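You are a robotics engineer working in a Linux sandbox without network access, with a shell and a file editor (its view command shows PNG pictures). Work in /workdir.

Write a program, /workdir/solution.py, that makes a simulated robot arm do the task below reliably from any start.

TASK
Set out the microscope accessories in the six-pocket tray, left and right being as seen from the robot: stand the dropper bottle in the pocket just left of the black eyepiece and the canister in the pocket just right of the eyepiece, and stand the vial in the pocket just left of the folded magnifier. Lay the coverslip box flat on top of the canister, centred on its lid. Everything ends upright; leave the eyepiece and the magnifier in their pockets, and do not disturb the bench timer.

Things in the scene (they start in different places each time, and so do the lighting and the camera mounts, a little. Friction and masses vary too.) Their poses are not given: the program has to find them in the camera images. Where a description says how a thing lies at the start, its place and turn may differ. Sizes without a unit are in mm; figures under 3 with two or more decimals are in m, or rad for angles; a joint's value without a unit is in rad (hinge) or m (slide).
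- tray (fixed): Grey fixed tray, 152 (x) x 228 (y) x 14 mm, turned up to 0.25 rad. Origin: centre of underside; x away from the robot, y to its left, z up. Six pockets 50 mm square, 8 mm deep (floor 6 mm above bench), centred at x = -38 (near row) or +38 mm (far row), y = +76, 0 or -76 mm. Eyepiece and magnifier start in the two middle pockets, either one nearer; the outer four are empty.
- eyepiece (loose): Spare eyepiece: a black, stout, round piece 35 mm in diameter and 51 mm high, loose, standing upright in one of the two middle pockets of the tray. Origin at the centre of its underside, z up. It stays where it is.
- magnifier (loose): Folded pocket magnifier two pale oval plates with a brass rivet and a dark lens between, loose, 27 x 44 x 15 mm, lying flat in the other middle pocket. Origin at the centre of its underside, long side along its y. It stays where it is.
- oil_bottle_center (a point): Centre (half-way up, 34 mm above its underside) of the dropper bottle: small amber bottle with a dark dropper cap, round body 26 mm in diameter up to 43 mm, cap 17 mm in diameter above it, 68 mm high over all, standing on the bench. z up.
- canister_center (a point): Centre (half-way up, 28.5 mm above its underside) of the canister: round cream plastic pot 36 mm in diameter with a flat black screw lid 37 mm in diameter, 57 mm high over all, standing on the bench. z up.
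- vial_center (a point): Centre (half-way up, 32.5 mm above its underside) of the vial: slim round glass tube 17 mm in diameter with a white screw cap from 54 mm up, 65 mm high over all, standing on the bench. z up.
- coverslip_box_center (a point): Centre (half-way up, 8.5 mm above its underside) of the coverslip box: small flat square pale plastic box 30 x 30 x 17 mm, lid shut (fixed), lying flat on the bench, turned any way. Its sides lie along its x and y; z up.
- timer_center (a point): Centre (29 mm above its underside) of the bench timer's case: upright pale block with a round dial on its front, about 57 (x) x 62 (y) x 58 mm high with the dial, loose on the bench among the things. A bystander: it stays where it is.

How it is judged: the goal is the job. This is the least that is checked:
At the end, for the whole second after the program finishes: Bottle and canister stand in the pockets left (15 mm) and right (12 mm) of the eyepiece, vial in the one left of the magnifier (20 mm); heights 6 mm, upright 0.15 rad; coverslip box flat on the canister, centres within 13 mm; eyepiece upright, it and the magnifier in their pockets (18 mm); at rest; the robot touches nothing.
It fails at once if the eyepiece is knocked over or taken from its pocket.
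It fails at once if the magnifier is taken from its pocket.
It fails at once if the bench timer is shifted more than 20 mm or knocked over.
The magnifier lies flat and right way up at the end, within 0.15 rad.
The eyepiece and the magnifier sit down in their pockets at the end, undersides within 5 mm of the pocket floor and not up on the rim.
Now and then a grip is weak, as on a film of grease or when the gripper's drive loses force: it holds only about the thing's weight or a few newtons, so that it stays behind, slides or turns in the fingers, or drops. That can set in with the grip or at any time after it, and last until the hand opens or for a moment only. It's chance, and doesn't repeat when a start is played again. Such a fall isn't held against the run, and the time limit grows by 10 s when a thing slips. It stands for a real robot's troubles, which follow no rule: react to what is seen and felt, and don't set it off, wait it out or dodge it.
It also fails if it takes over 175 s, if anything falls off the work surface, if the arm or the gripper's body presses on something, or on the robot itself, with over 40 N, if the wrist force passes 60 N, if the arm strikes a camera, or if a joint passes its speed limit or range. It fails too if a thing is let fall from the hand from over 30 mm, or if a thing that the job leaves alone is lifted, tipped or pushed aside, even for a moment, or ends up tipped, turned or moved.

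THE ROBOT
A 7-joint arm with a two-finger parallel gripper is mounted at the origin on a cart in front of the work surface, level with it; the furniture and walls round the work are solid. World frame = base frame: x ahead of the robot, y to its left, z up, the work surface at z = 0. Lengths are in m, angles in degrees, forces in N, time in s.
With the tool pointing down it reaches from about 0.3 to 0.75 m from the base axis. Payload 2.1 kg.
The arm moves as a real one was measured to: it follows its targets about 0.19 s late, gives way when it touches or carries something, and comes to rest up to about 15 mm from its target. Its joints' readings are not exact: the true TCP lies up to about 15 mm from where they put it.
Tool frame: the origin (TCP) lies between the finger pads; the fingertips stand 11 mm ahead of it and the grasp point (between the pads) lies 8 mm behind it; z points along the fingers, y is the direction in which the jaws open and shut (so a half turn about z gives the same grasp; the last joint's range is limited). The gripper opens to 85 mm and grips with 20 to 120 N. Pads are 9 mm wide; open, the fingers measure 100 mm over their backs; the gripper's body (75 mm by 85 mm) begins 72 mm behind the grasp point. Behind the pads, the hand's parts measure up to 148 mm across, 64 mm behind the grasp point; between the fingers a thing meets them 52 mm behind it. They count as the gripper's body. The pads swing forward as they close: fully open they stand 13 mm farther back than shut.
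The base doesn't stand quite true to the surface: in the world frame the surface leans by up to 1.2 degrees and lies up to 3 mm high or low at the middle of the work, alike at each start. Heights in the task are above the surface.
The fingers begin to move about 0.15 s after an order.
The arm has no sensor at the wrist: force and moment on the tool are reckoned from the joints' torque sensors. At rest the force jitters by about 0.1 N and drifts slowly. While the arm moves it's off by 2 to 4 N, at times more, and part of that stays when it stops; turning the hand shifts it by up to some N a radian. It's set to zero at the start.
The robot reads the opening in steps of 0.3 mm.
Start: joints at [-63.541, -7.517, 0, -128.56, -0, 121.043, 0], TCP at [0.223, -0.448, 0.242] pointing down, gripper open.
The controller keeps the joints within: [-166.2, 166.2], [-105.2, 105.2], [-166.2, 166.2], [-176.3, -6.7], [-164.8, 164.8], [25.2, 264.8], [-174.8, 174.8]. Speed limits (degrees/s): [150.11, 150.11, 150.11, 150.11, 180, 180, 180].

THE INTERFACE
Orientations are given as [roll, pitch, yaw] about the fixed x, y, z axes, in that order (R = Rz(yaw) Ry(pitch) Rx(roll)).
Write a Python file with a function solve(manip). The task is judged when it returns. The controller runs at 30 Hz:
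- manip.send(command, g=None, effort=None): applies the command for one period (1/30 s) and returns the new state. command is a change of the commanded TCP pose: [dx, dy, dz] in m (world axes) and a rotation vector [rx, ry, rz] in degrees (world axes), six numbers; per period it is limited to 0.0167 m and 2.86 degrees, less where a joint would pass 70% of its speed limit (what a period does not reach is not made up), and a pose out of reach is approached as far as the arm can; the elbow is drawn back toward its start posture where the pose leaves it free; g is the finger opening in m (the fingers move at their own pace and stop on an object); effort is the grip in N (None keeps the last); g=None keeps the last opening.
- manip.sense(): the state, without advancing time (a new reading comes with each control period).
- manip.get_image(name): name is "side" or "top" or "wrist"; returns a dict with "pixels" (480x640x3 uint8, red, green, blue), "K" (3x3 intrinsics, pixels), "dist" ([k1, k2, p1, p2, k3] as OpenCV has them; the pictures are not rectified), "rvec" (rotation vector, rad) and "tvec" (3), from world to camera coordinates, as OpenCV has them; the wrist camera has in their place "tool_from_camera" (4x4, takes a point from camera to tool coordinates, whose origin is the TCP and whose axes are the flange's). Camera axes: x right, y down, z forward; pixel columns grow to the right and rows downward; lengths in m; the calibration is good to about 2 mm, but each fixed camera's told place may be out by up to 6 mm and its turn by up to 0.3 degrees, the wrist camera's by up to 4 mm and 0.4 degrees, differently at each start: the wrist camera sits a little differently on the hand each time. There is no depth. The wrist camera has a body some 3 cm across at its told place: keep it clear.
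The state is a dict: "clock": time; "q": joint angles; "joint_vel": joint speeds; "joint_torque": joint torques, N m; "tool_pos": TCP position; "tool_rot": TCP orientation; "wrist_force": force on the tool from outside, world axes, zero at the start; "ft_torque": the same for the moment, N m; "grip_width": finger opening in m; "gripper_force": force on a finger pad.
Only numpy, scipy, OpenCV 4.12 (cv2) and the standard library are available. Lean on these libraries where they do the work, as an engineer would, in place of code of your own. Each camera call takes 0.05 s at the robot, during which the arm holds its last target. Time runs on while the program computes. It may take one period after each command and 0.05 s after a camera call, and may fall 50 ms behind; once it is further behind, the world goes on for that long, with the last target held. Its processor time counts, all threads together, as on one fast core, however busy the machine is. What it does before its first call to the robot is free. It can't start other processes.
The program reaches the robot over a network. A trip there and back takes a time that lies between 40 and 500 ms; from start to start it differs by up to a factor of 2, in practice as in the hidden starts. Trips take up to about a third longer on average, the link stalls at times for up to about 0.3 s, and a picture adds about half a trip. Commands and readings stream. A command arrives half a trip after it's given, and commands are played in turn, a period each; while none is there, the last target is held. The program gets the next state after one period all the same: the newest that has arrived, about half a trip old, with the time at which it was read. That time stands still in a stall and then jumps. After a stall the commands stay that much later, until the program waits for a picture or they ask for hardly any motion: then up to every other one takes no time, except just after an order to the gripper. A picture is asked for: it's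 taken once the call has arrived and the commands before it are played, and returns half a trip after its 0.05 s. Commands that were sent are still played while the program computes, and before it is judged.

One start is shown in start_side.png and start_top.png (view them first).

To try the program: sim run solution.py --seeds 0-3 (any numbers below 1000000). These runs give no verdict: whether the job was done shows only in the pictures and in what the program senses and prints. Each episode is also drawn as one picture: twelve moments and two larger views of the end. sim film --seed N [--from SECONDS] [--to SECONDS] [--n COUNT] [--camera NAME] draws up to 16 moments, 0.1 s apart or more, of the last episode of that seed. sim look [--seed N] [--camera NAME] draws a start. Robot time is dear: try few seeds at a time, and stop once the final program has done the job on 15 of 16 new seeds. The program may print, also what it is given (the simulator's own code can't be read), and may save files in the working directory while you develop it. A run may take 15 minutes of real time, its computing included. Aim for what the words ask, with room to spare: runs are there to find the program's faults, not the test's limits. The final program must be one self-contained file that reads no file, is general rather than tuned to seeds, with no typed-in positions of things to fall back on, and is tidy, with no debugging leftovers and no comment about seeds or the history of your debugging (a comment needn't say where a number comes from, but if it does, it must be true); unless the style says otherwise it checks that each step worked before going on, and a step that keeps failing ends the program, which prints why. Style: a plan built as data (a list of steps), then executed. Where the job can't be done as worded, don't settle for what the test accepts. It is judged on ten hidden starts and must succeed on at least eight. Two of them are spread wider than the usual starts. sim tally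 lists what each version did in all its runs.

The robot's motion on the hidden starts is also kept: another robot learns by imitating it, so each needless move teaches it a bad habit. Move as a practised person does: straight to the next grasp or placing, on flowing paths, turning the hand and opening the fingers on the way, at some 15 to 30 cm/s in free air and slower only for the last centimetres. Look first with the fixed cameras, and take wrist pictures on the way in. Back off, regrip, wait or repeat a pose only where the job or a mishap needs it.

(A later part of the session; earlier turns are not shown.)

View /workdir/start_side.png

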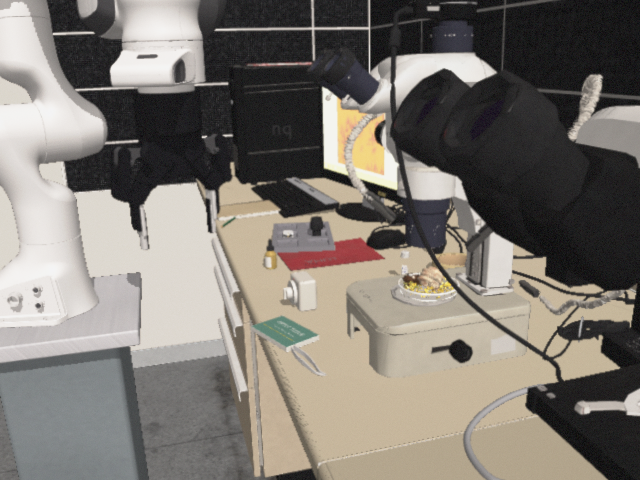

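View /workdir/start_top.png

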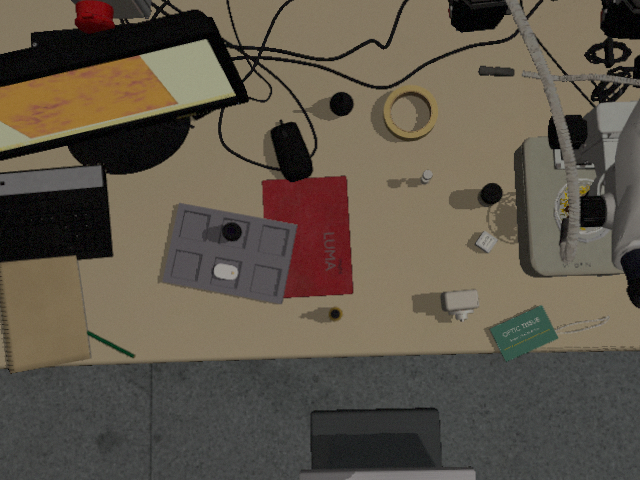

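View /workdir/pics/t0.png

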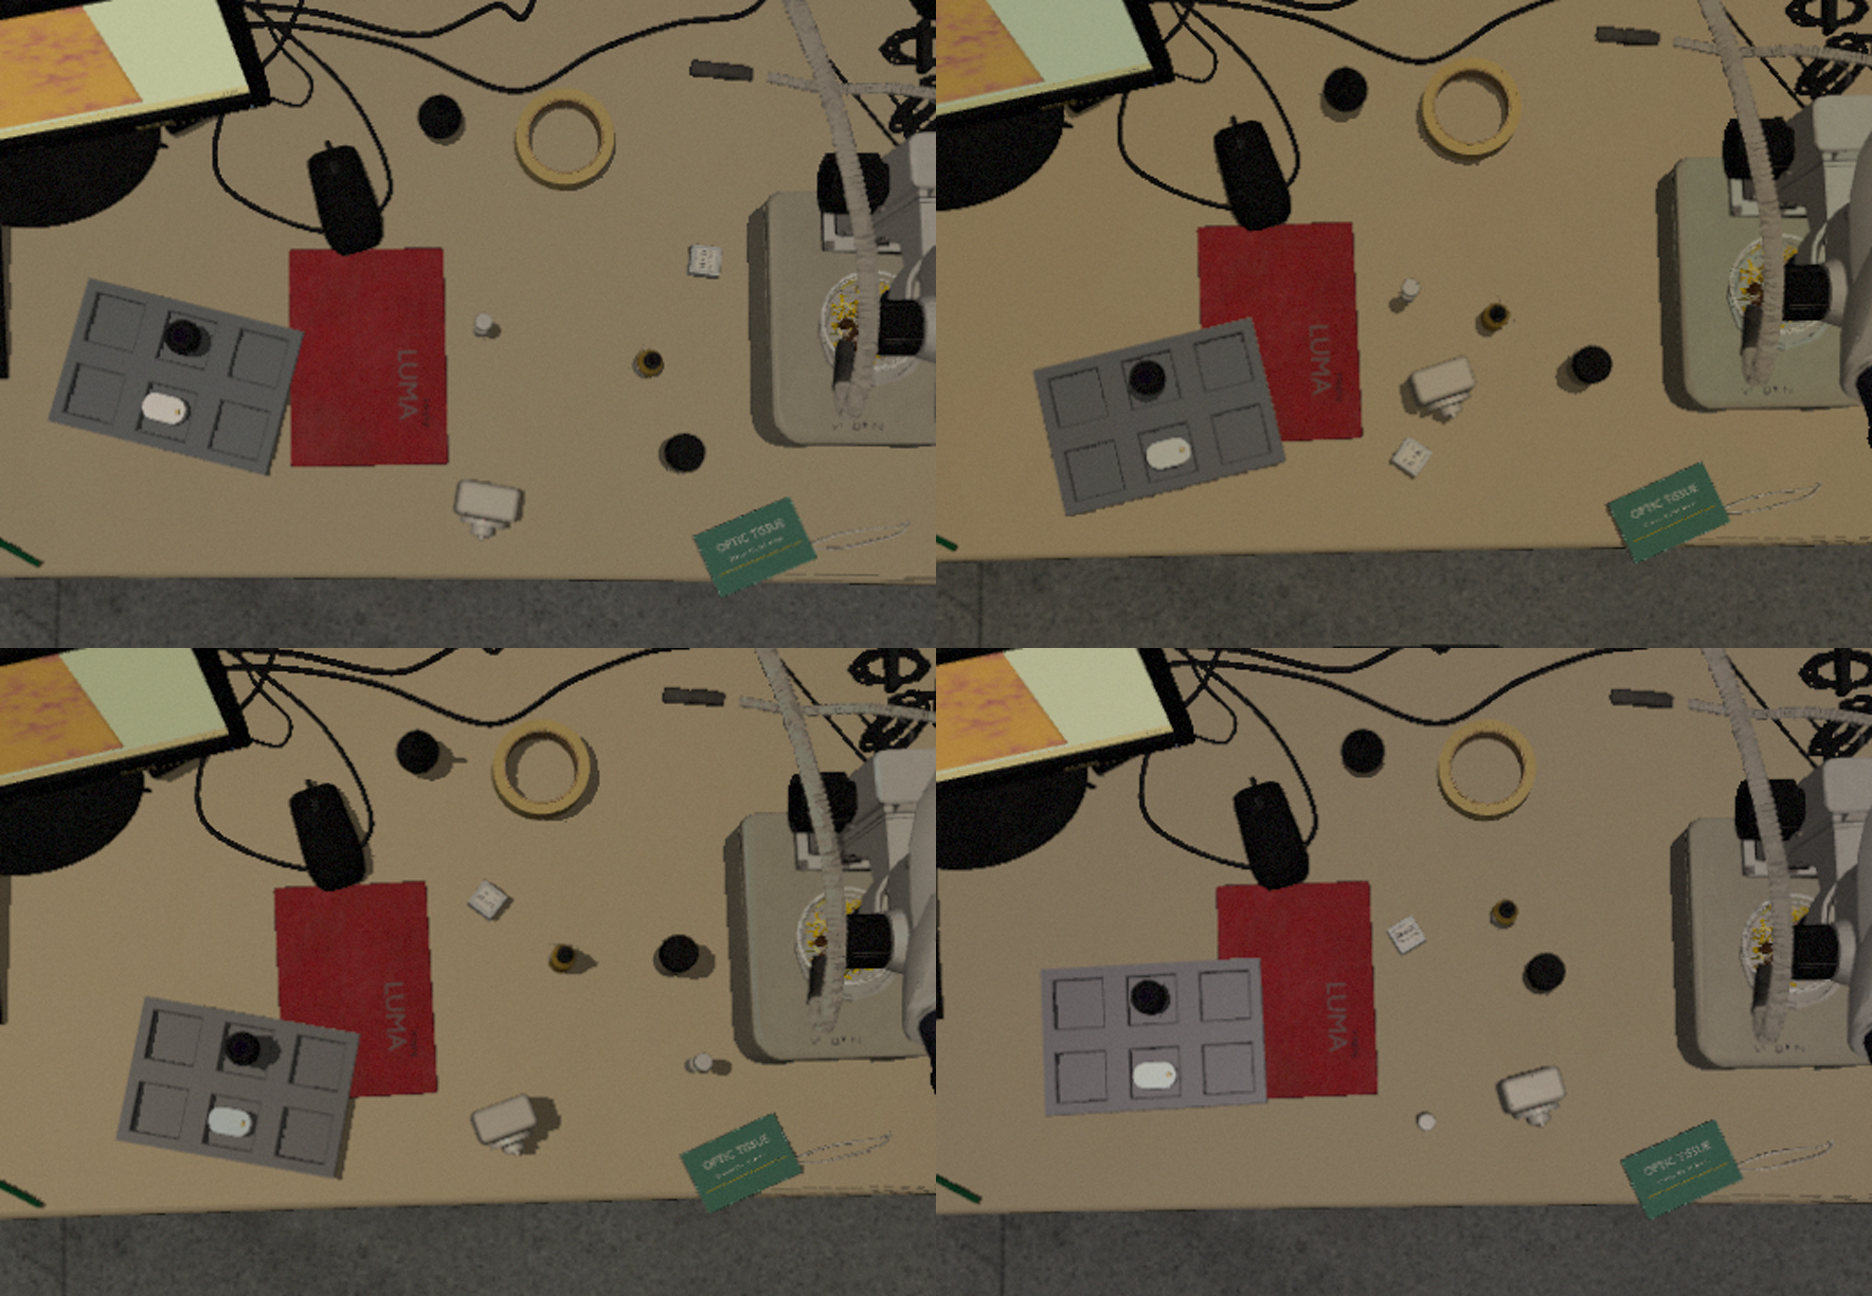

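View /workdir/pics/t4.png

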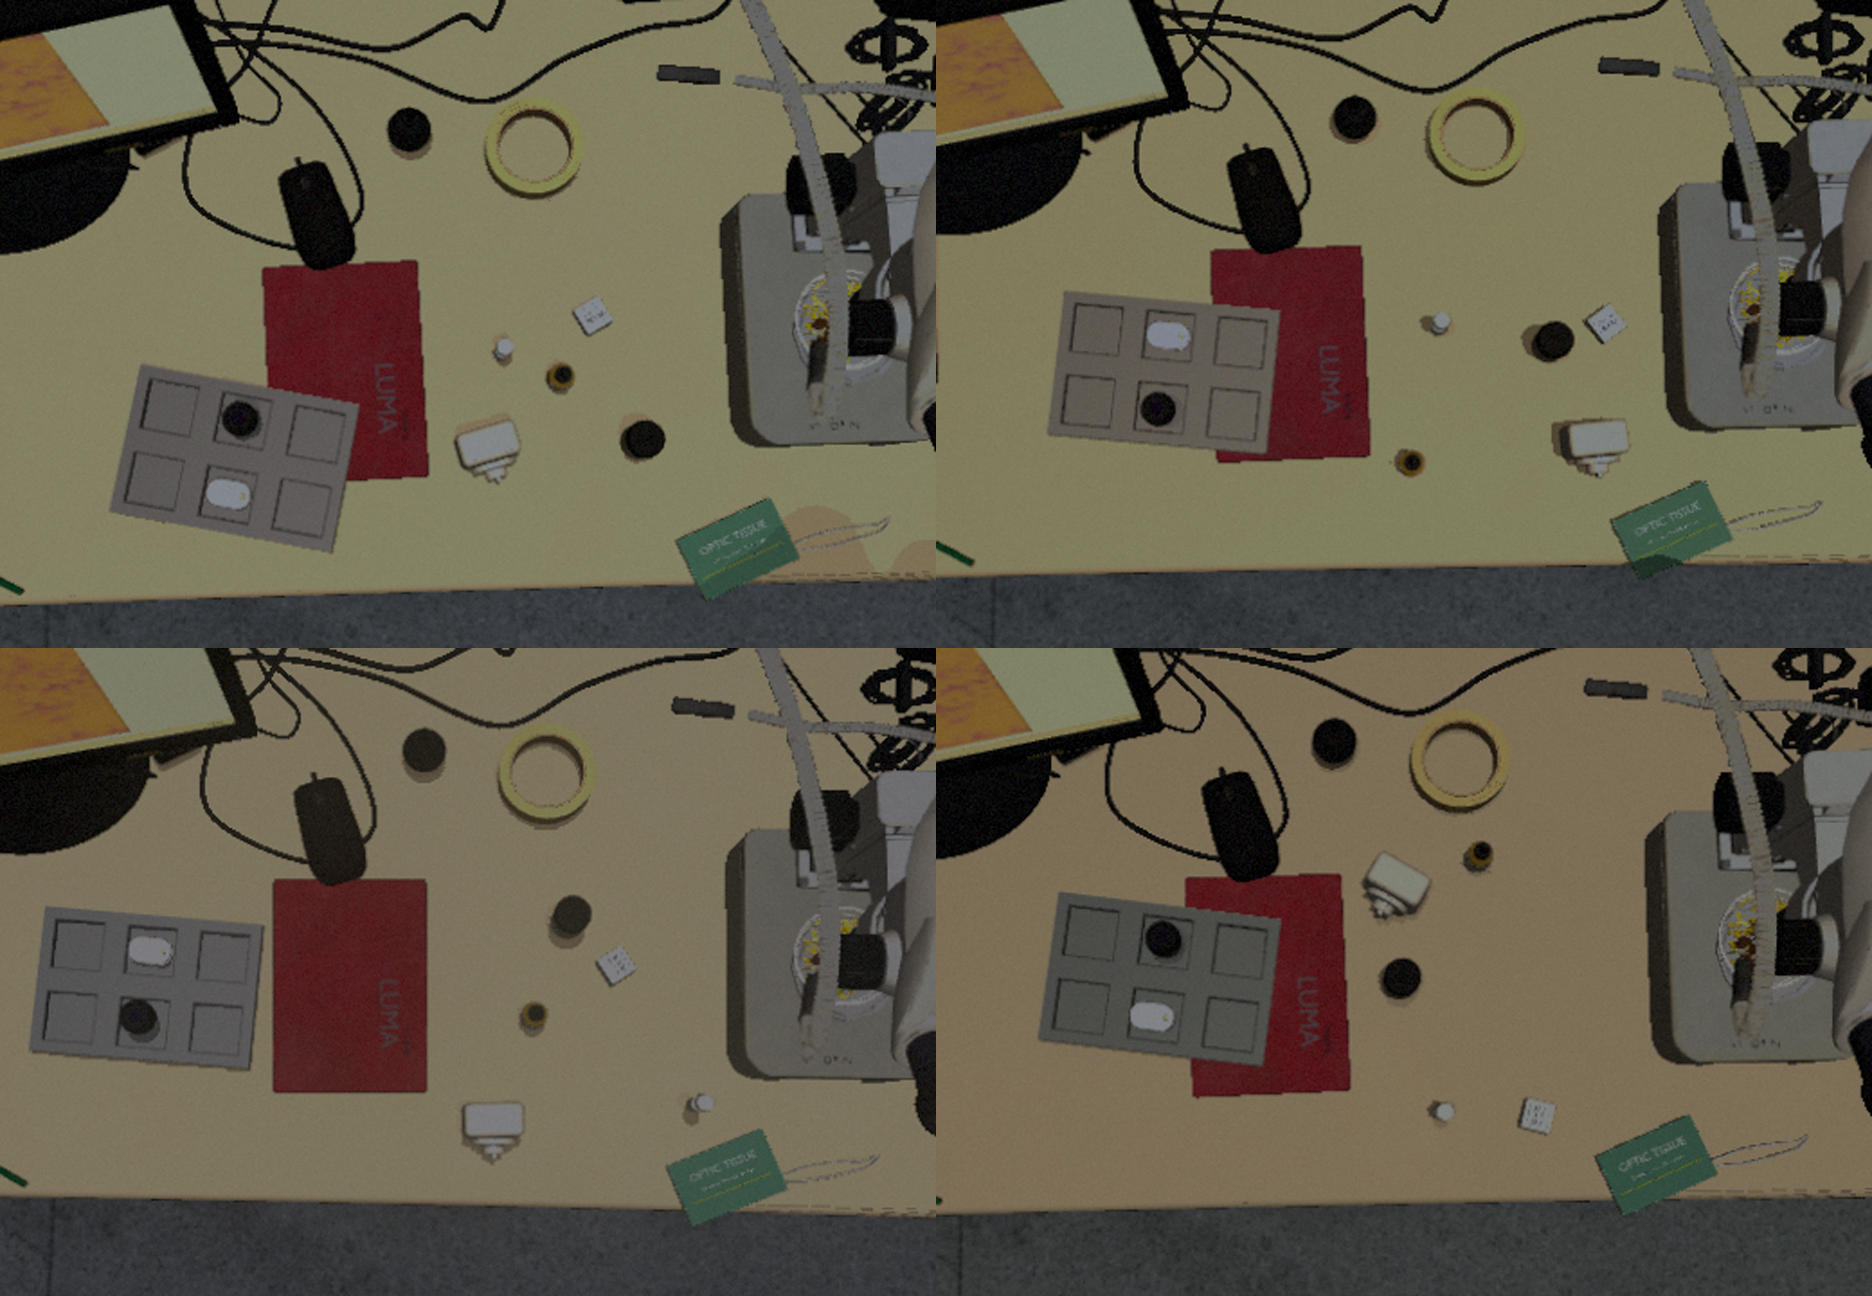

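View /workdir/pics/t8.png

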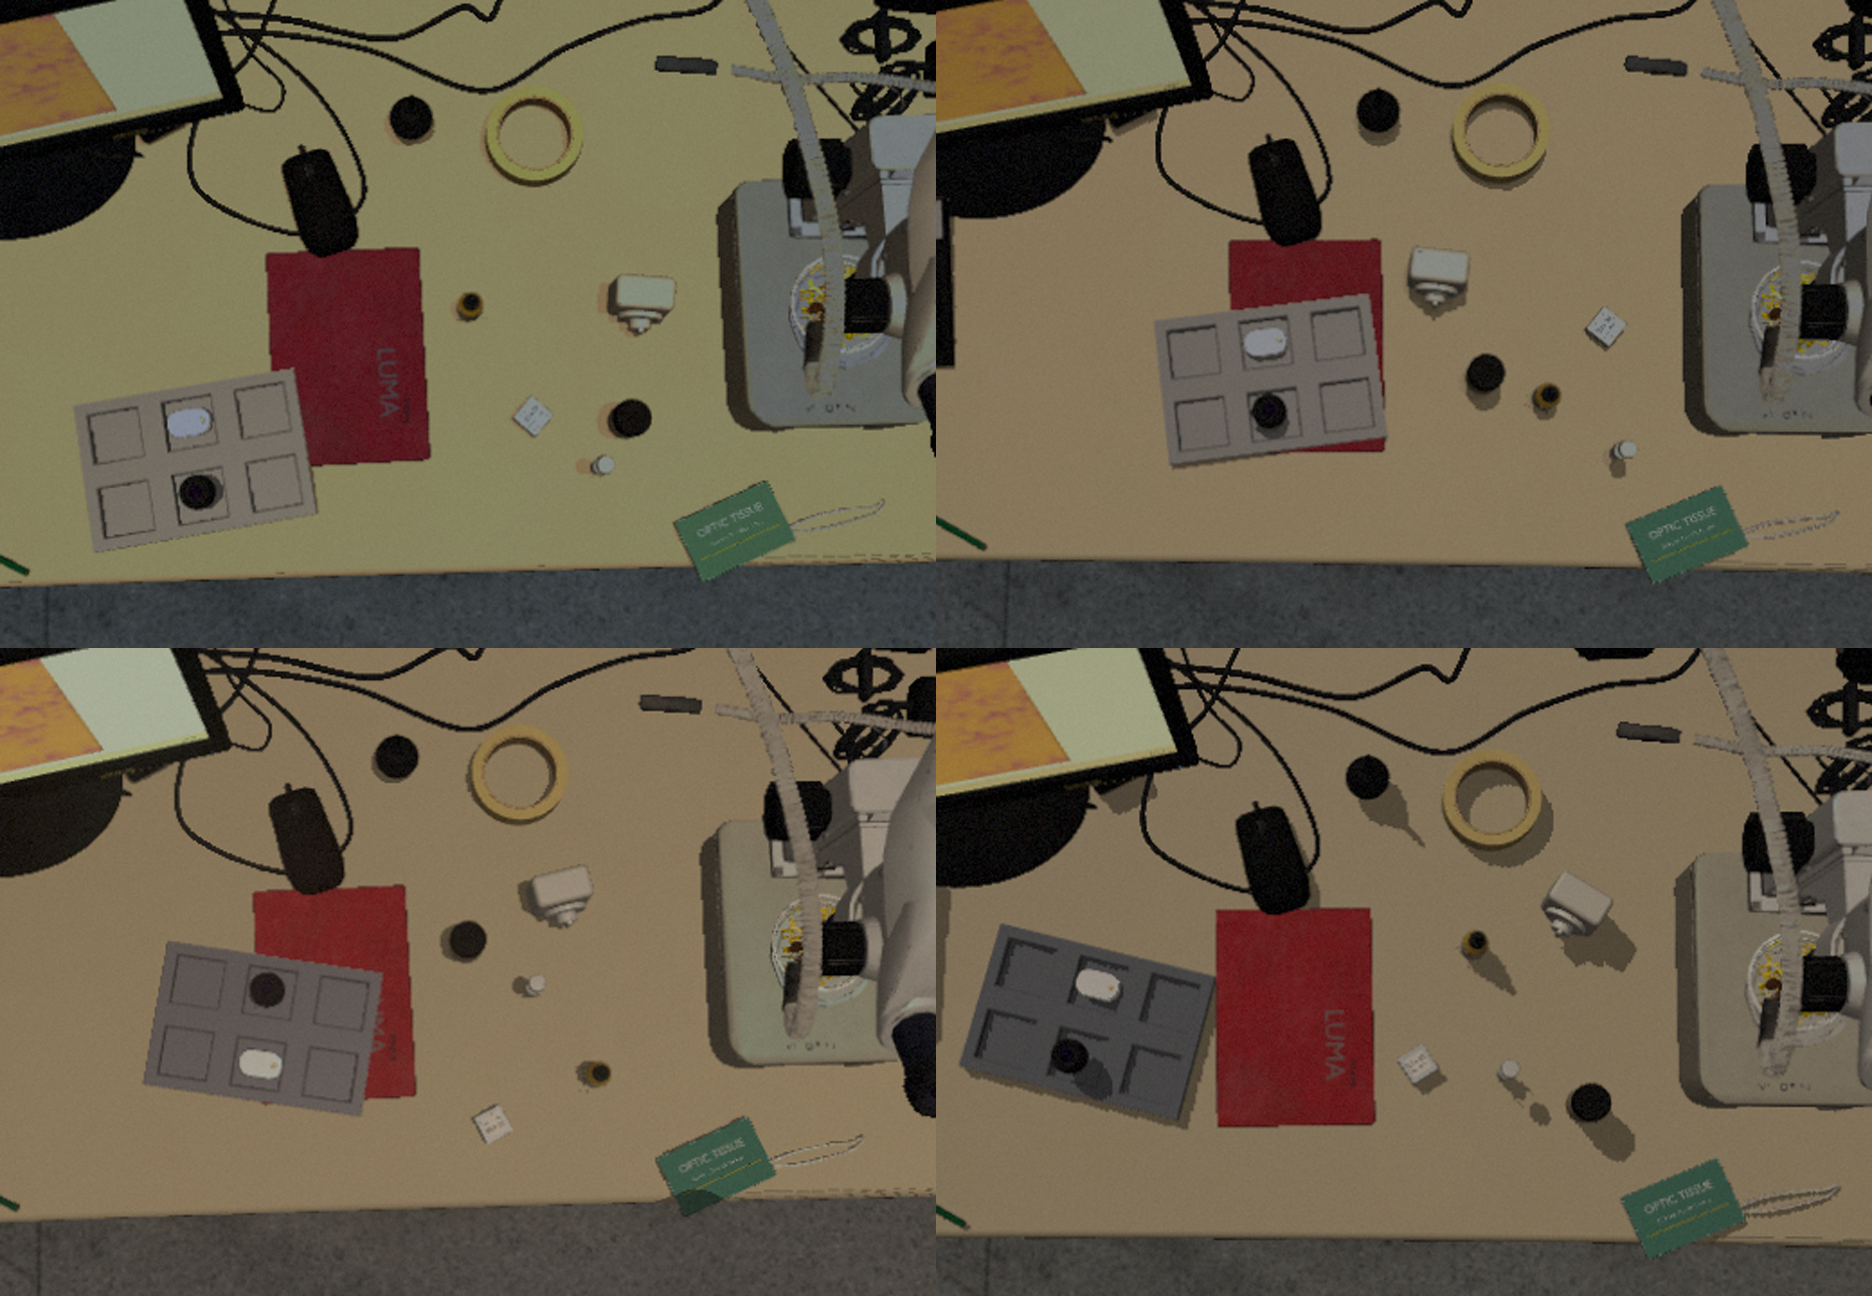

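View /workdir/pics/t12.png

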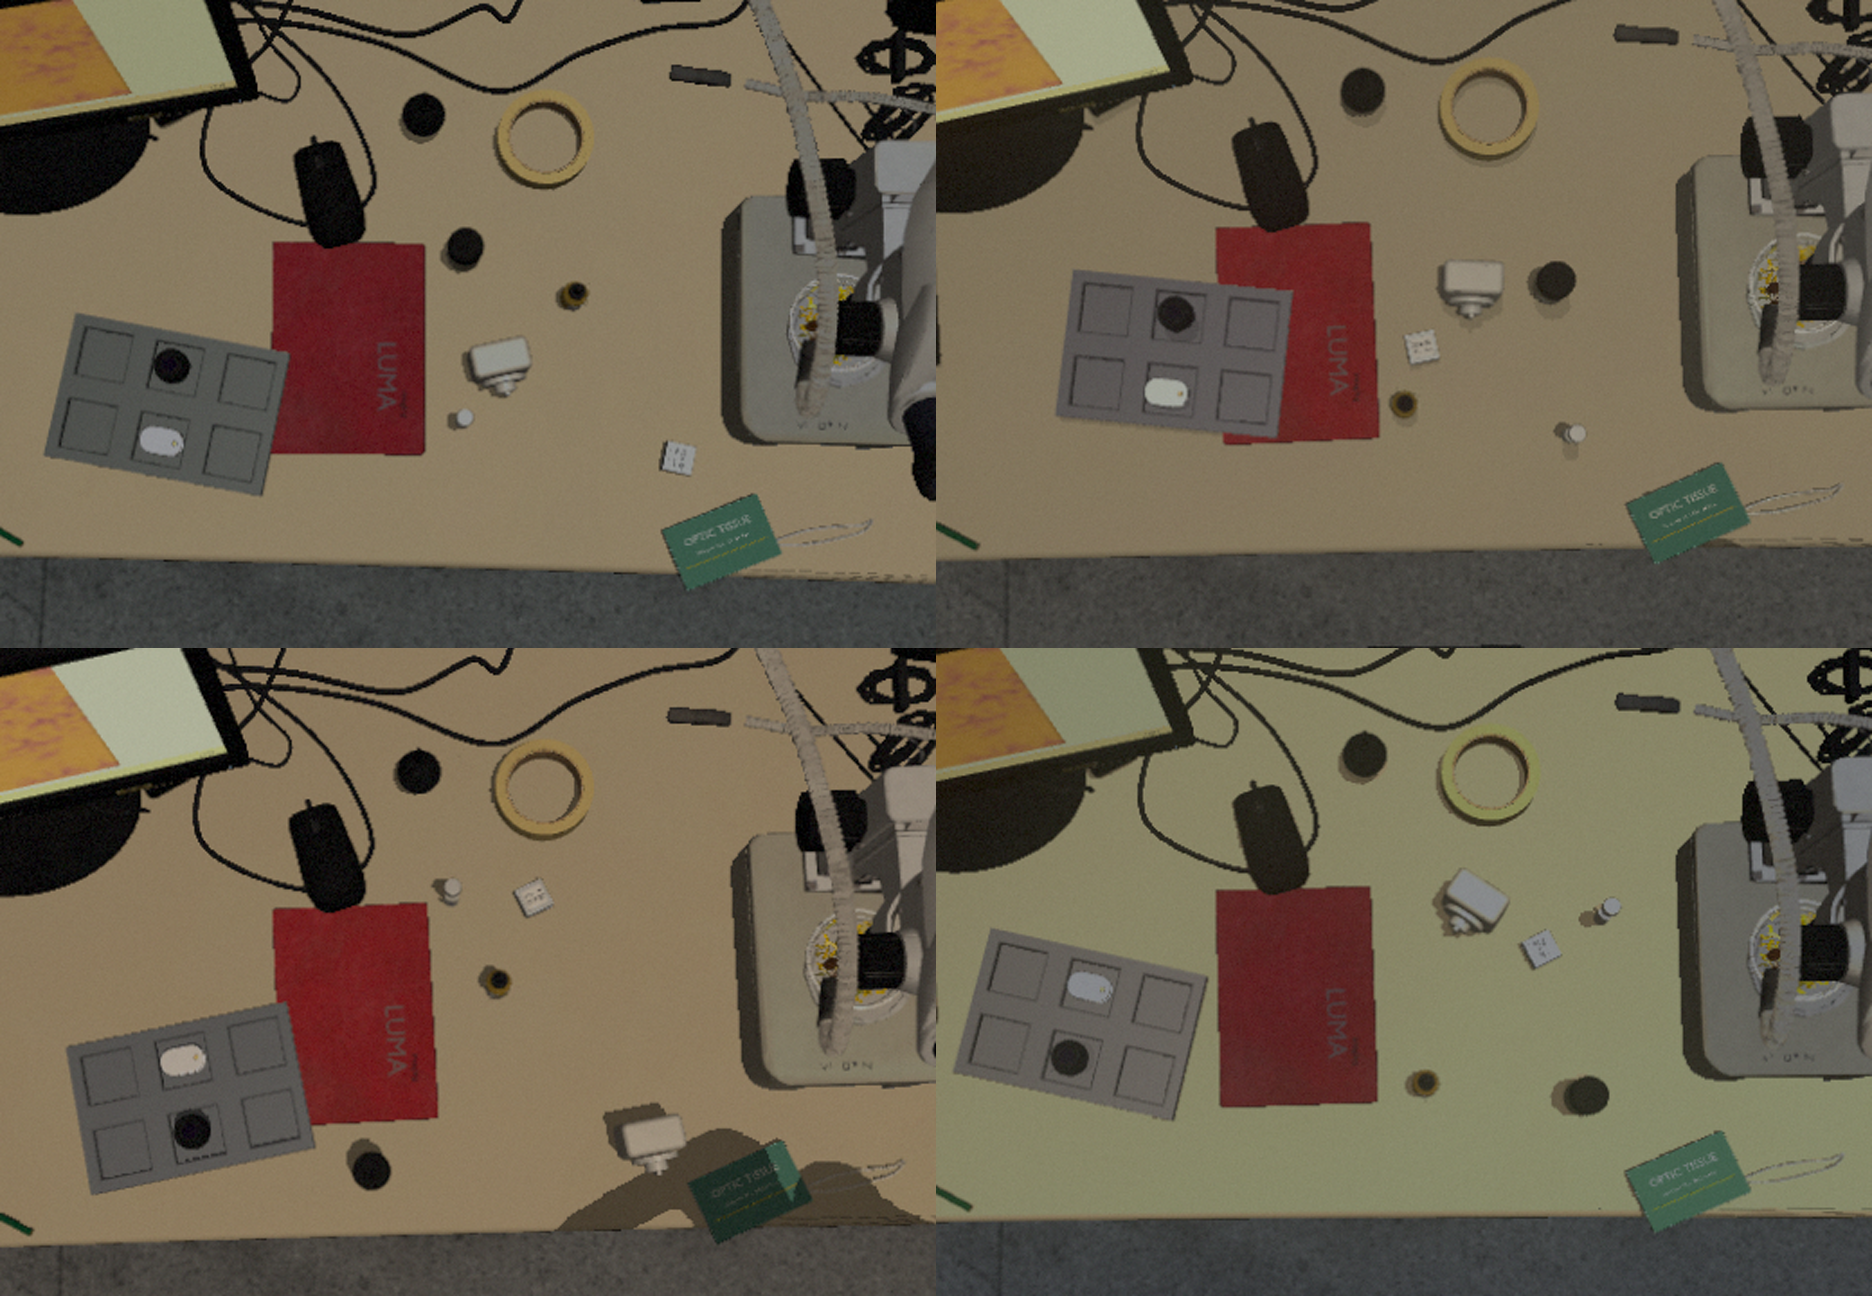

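```bash
cd /workdir; cat > util.py <<'E'
import pickle,glob,cv2,numpy as np
np.set_printoptions(precision=4,suppress=True,linewidth=170)
def load(): return [pickle.load(open(f,'rb')) for f in sorted(glob.glob('data/s*.pkl'))]
def proj(c,P): return cv2.projectPoints(np.asarray(P,float).reshape(-1,3),c['rvec'],c['tvec'],c['K'],c['dist'])[0].reshape(-1,2)
E
python3 - <<'E'
from util import *
D=load()
for d in D[:6]:
  for n in ('top','side'):
    c=d[n];R=cv2.Rodrigues(c['rvec'])[0];print(n,-R.T@c['tvec'],R[2],end=' ')
  print(d['wrist']['tool_from_camera'][:3,3])
d=D[0];c=d['top']
xs=np.arange(1.0,0.15,-.001);ys=np.arange(.6,-.6,-.001)
X,Y=np.meshgrid(xs,ys,indexing='ij')
uv=proj(c,np.stack([X,Y,0*X],-1)).reshape(*X.shape,2).astype('f')
im=cv2.remap(c['pixels'][:,:,::-1],uv,None,cv2.INTER_CUBIC)
im=cv2.convertScaleAbs(im,alpha=1.4)
for x in np.arange(.2,1,.1): r=int((1-x)*1000);cv2.line(im,(0,r),(1200,r),(255,255,0));cv2.putText(im,'%.1f'%x,(0,r),0,.5,(0,255,255))
for y in np.arange(-.5,.6,.1): r=int((.6-y)*1000);cv2.line(im,(r,0),(r,900),(255,255,0));cv2.putText(im,'%.1f'%y,(r,840),0,.5,(0,255,255))
cv2.imwrite('pics/a.png',im)
cv2.imwrite('pics/b.png',np.hstack([cv2.resize(d['side']['pixels'][:,:,::-1],None,fx=2,fy=2),np.vstack([d['wrist']['pixels'][:,:,::-1],d['top']['pixels'][:,:,::-1]])]))
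E
```

View /workdir/pics/a.png

View /workdir/pics/b.png

```text
top [0.4208 0.0779 1.3572] [ 0.1163  0.0075 -0.9932] side [ 0.1894 -1.1472  0.4008] [ 0.2805  0.9226 -0.265 ] [-0.0656 -0.0064 -0.1604]
top [0.4206 0.0673 1.3526] [ 0.0918  0.0026 -0.9958] side [ 0.2069 -1.1424  0.4241] [ 0.2687  0.9161 -0.2976] [-0.0656 -0.0064 -0.1604]
top [0.4068 0.0595 1.3814] [ 0.1129  0.0119 -0.9935] side [ 0.212  -1.1474  0.4191] [ 0.2704  0.926  -0.2635] [-0.0656 -0.0064 -0.1604]
top [0.4221 0.0591 1.3764] [ 0.0993  0.0117 -0.995 ] side [ 0.189  -1.1499  0.4158] [ 0.2834  0.9163 -0.283 ] [-0.0656 -0.0064 -0.1604]
top [0.4228 0.0655 1.3492] [ 0.1182  0.0003 -0.993 ] side [ 0.196  -1.1412  0.4246] [ 0.2873  0.9172 -0.2759] [-0.0656 -0.0064 -0.1604]
top [0.3971 0.0654 1.3792] [ 0.124   0.0051 -0.9923] side [ 0.2179 -1.1525  0.4099] [ 0.2511  0.9299 -0.2688] [-0.0656 -0.0064 -0.1604]
```

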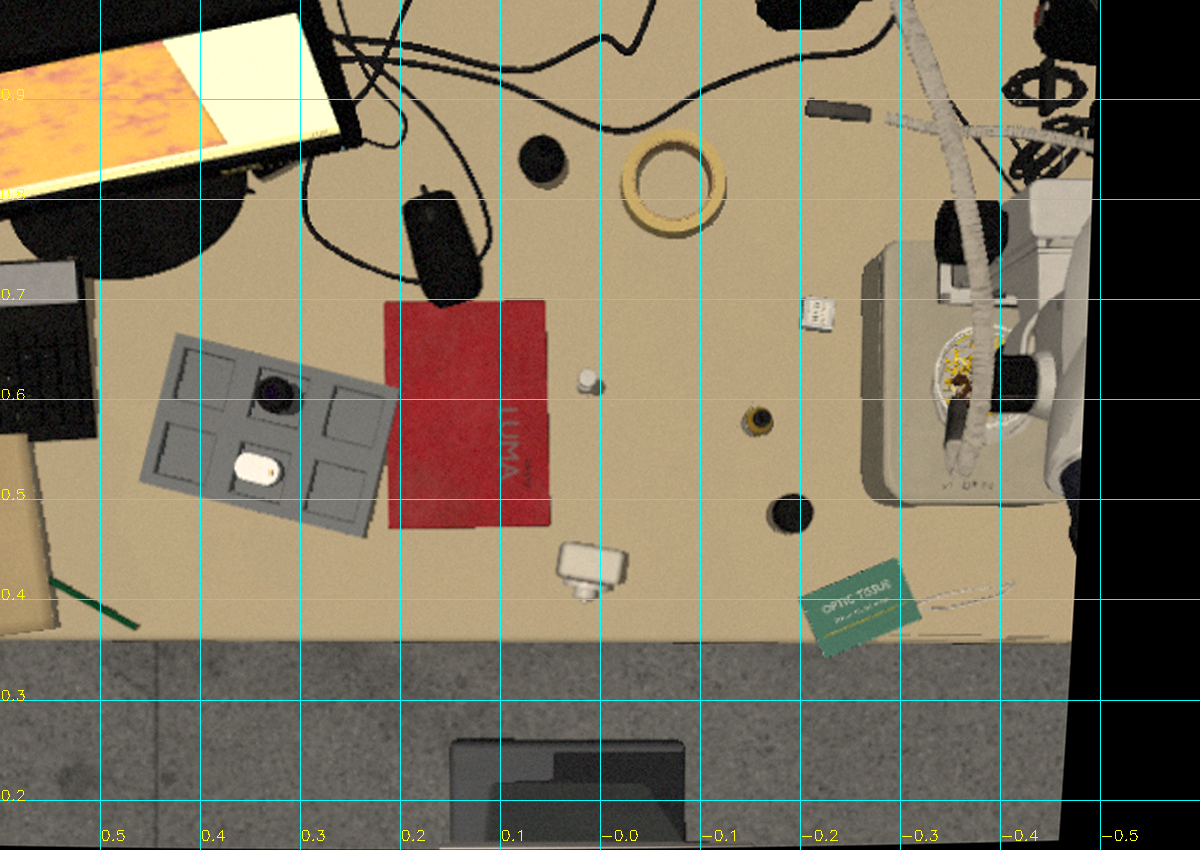

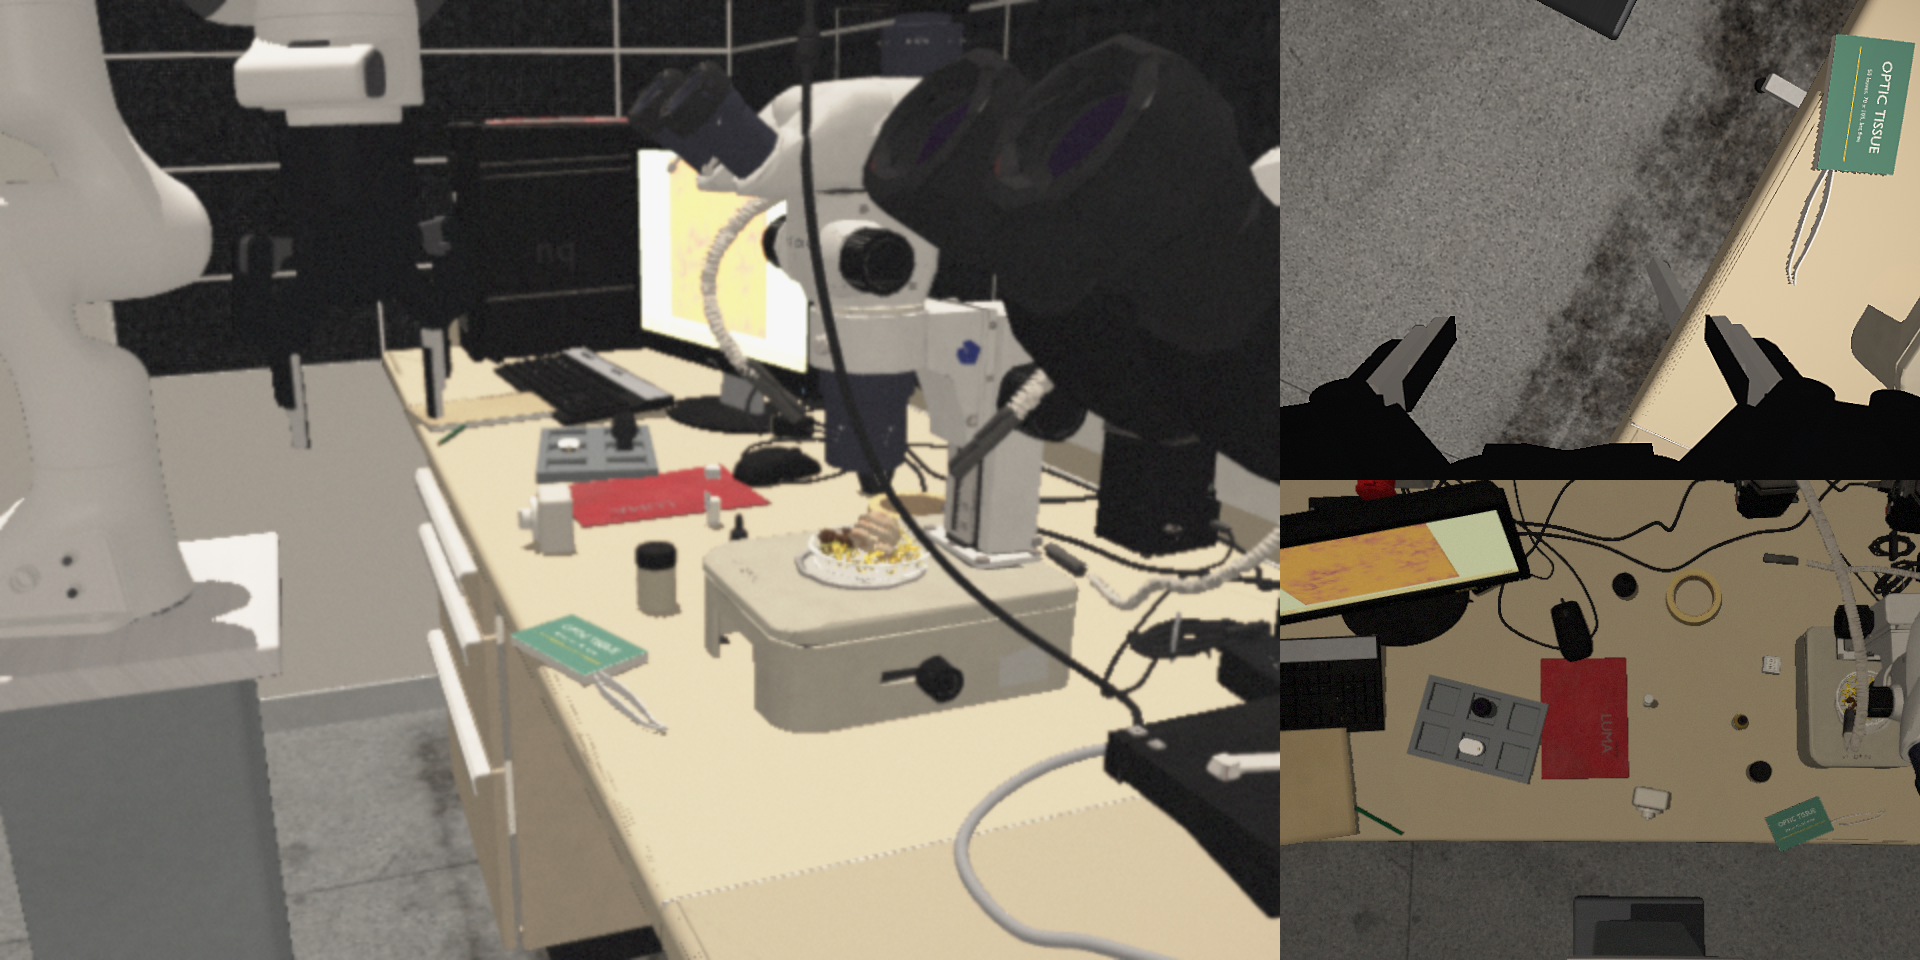

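```bash
cd /workdir; python3 - <<'E'
from util import *
D=load();d=D[0]
def crop(im,x0,y0,w,h,s,g=1):
    o=cv2.convertScaleAbs(cv2.resize(im[y0:y0+h,x0:x0+w,::-1],None,fx=s,fy=s,interpolation=cv2.INTER_CUBIC),alpha=g)
    for x in range((x0//20+1)*20,x0+w,20): cv2.putText(o,str(x),(int((x-x0+.5)*s),12),0,.4,(0,255,255));cv2.line(o,(int((x-x0+.5)*s),0),(int((x-x0+.5)*s),20),(0,255,255))
    for y in range((y0//20+1)*20,y0+h,20): cv2.putText(o,str(y),(0,int((y-y0+.5)*s)),0,.4,(0,255,255));cv2.line(o,(0,int((y-y0+.5)*s)),(20,int((y-y0+.5)*s)),(0,255,255))
    return o
cv2.imwrite('pics/a.png',np.hstack([crop(d['side']['pixels'],280,0,280,380,3,1.2),crop(D[10]['top']['pixels'],440,0,200,380,3,1.6)]))
ims=[cv2.convertScaleAbs(x['wrist']['pixels'][280:,:,::-1],alpha=1.5) for x in D[:12]]
cv2.imwrite('pics/b.png',np.vstack([np.hstack(ims[i:i+3]) for i in range(0,12,3)]))
E
```

View /workdir/pics/a.png

View /workdir/pics/b.png

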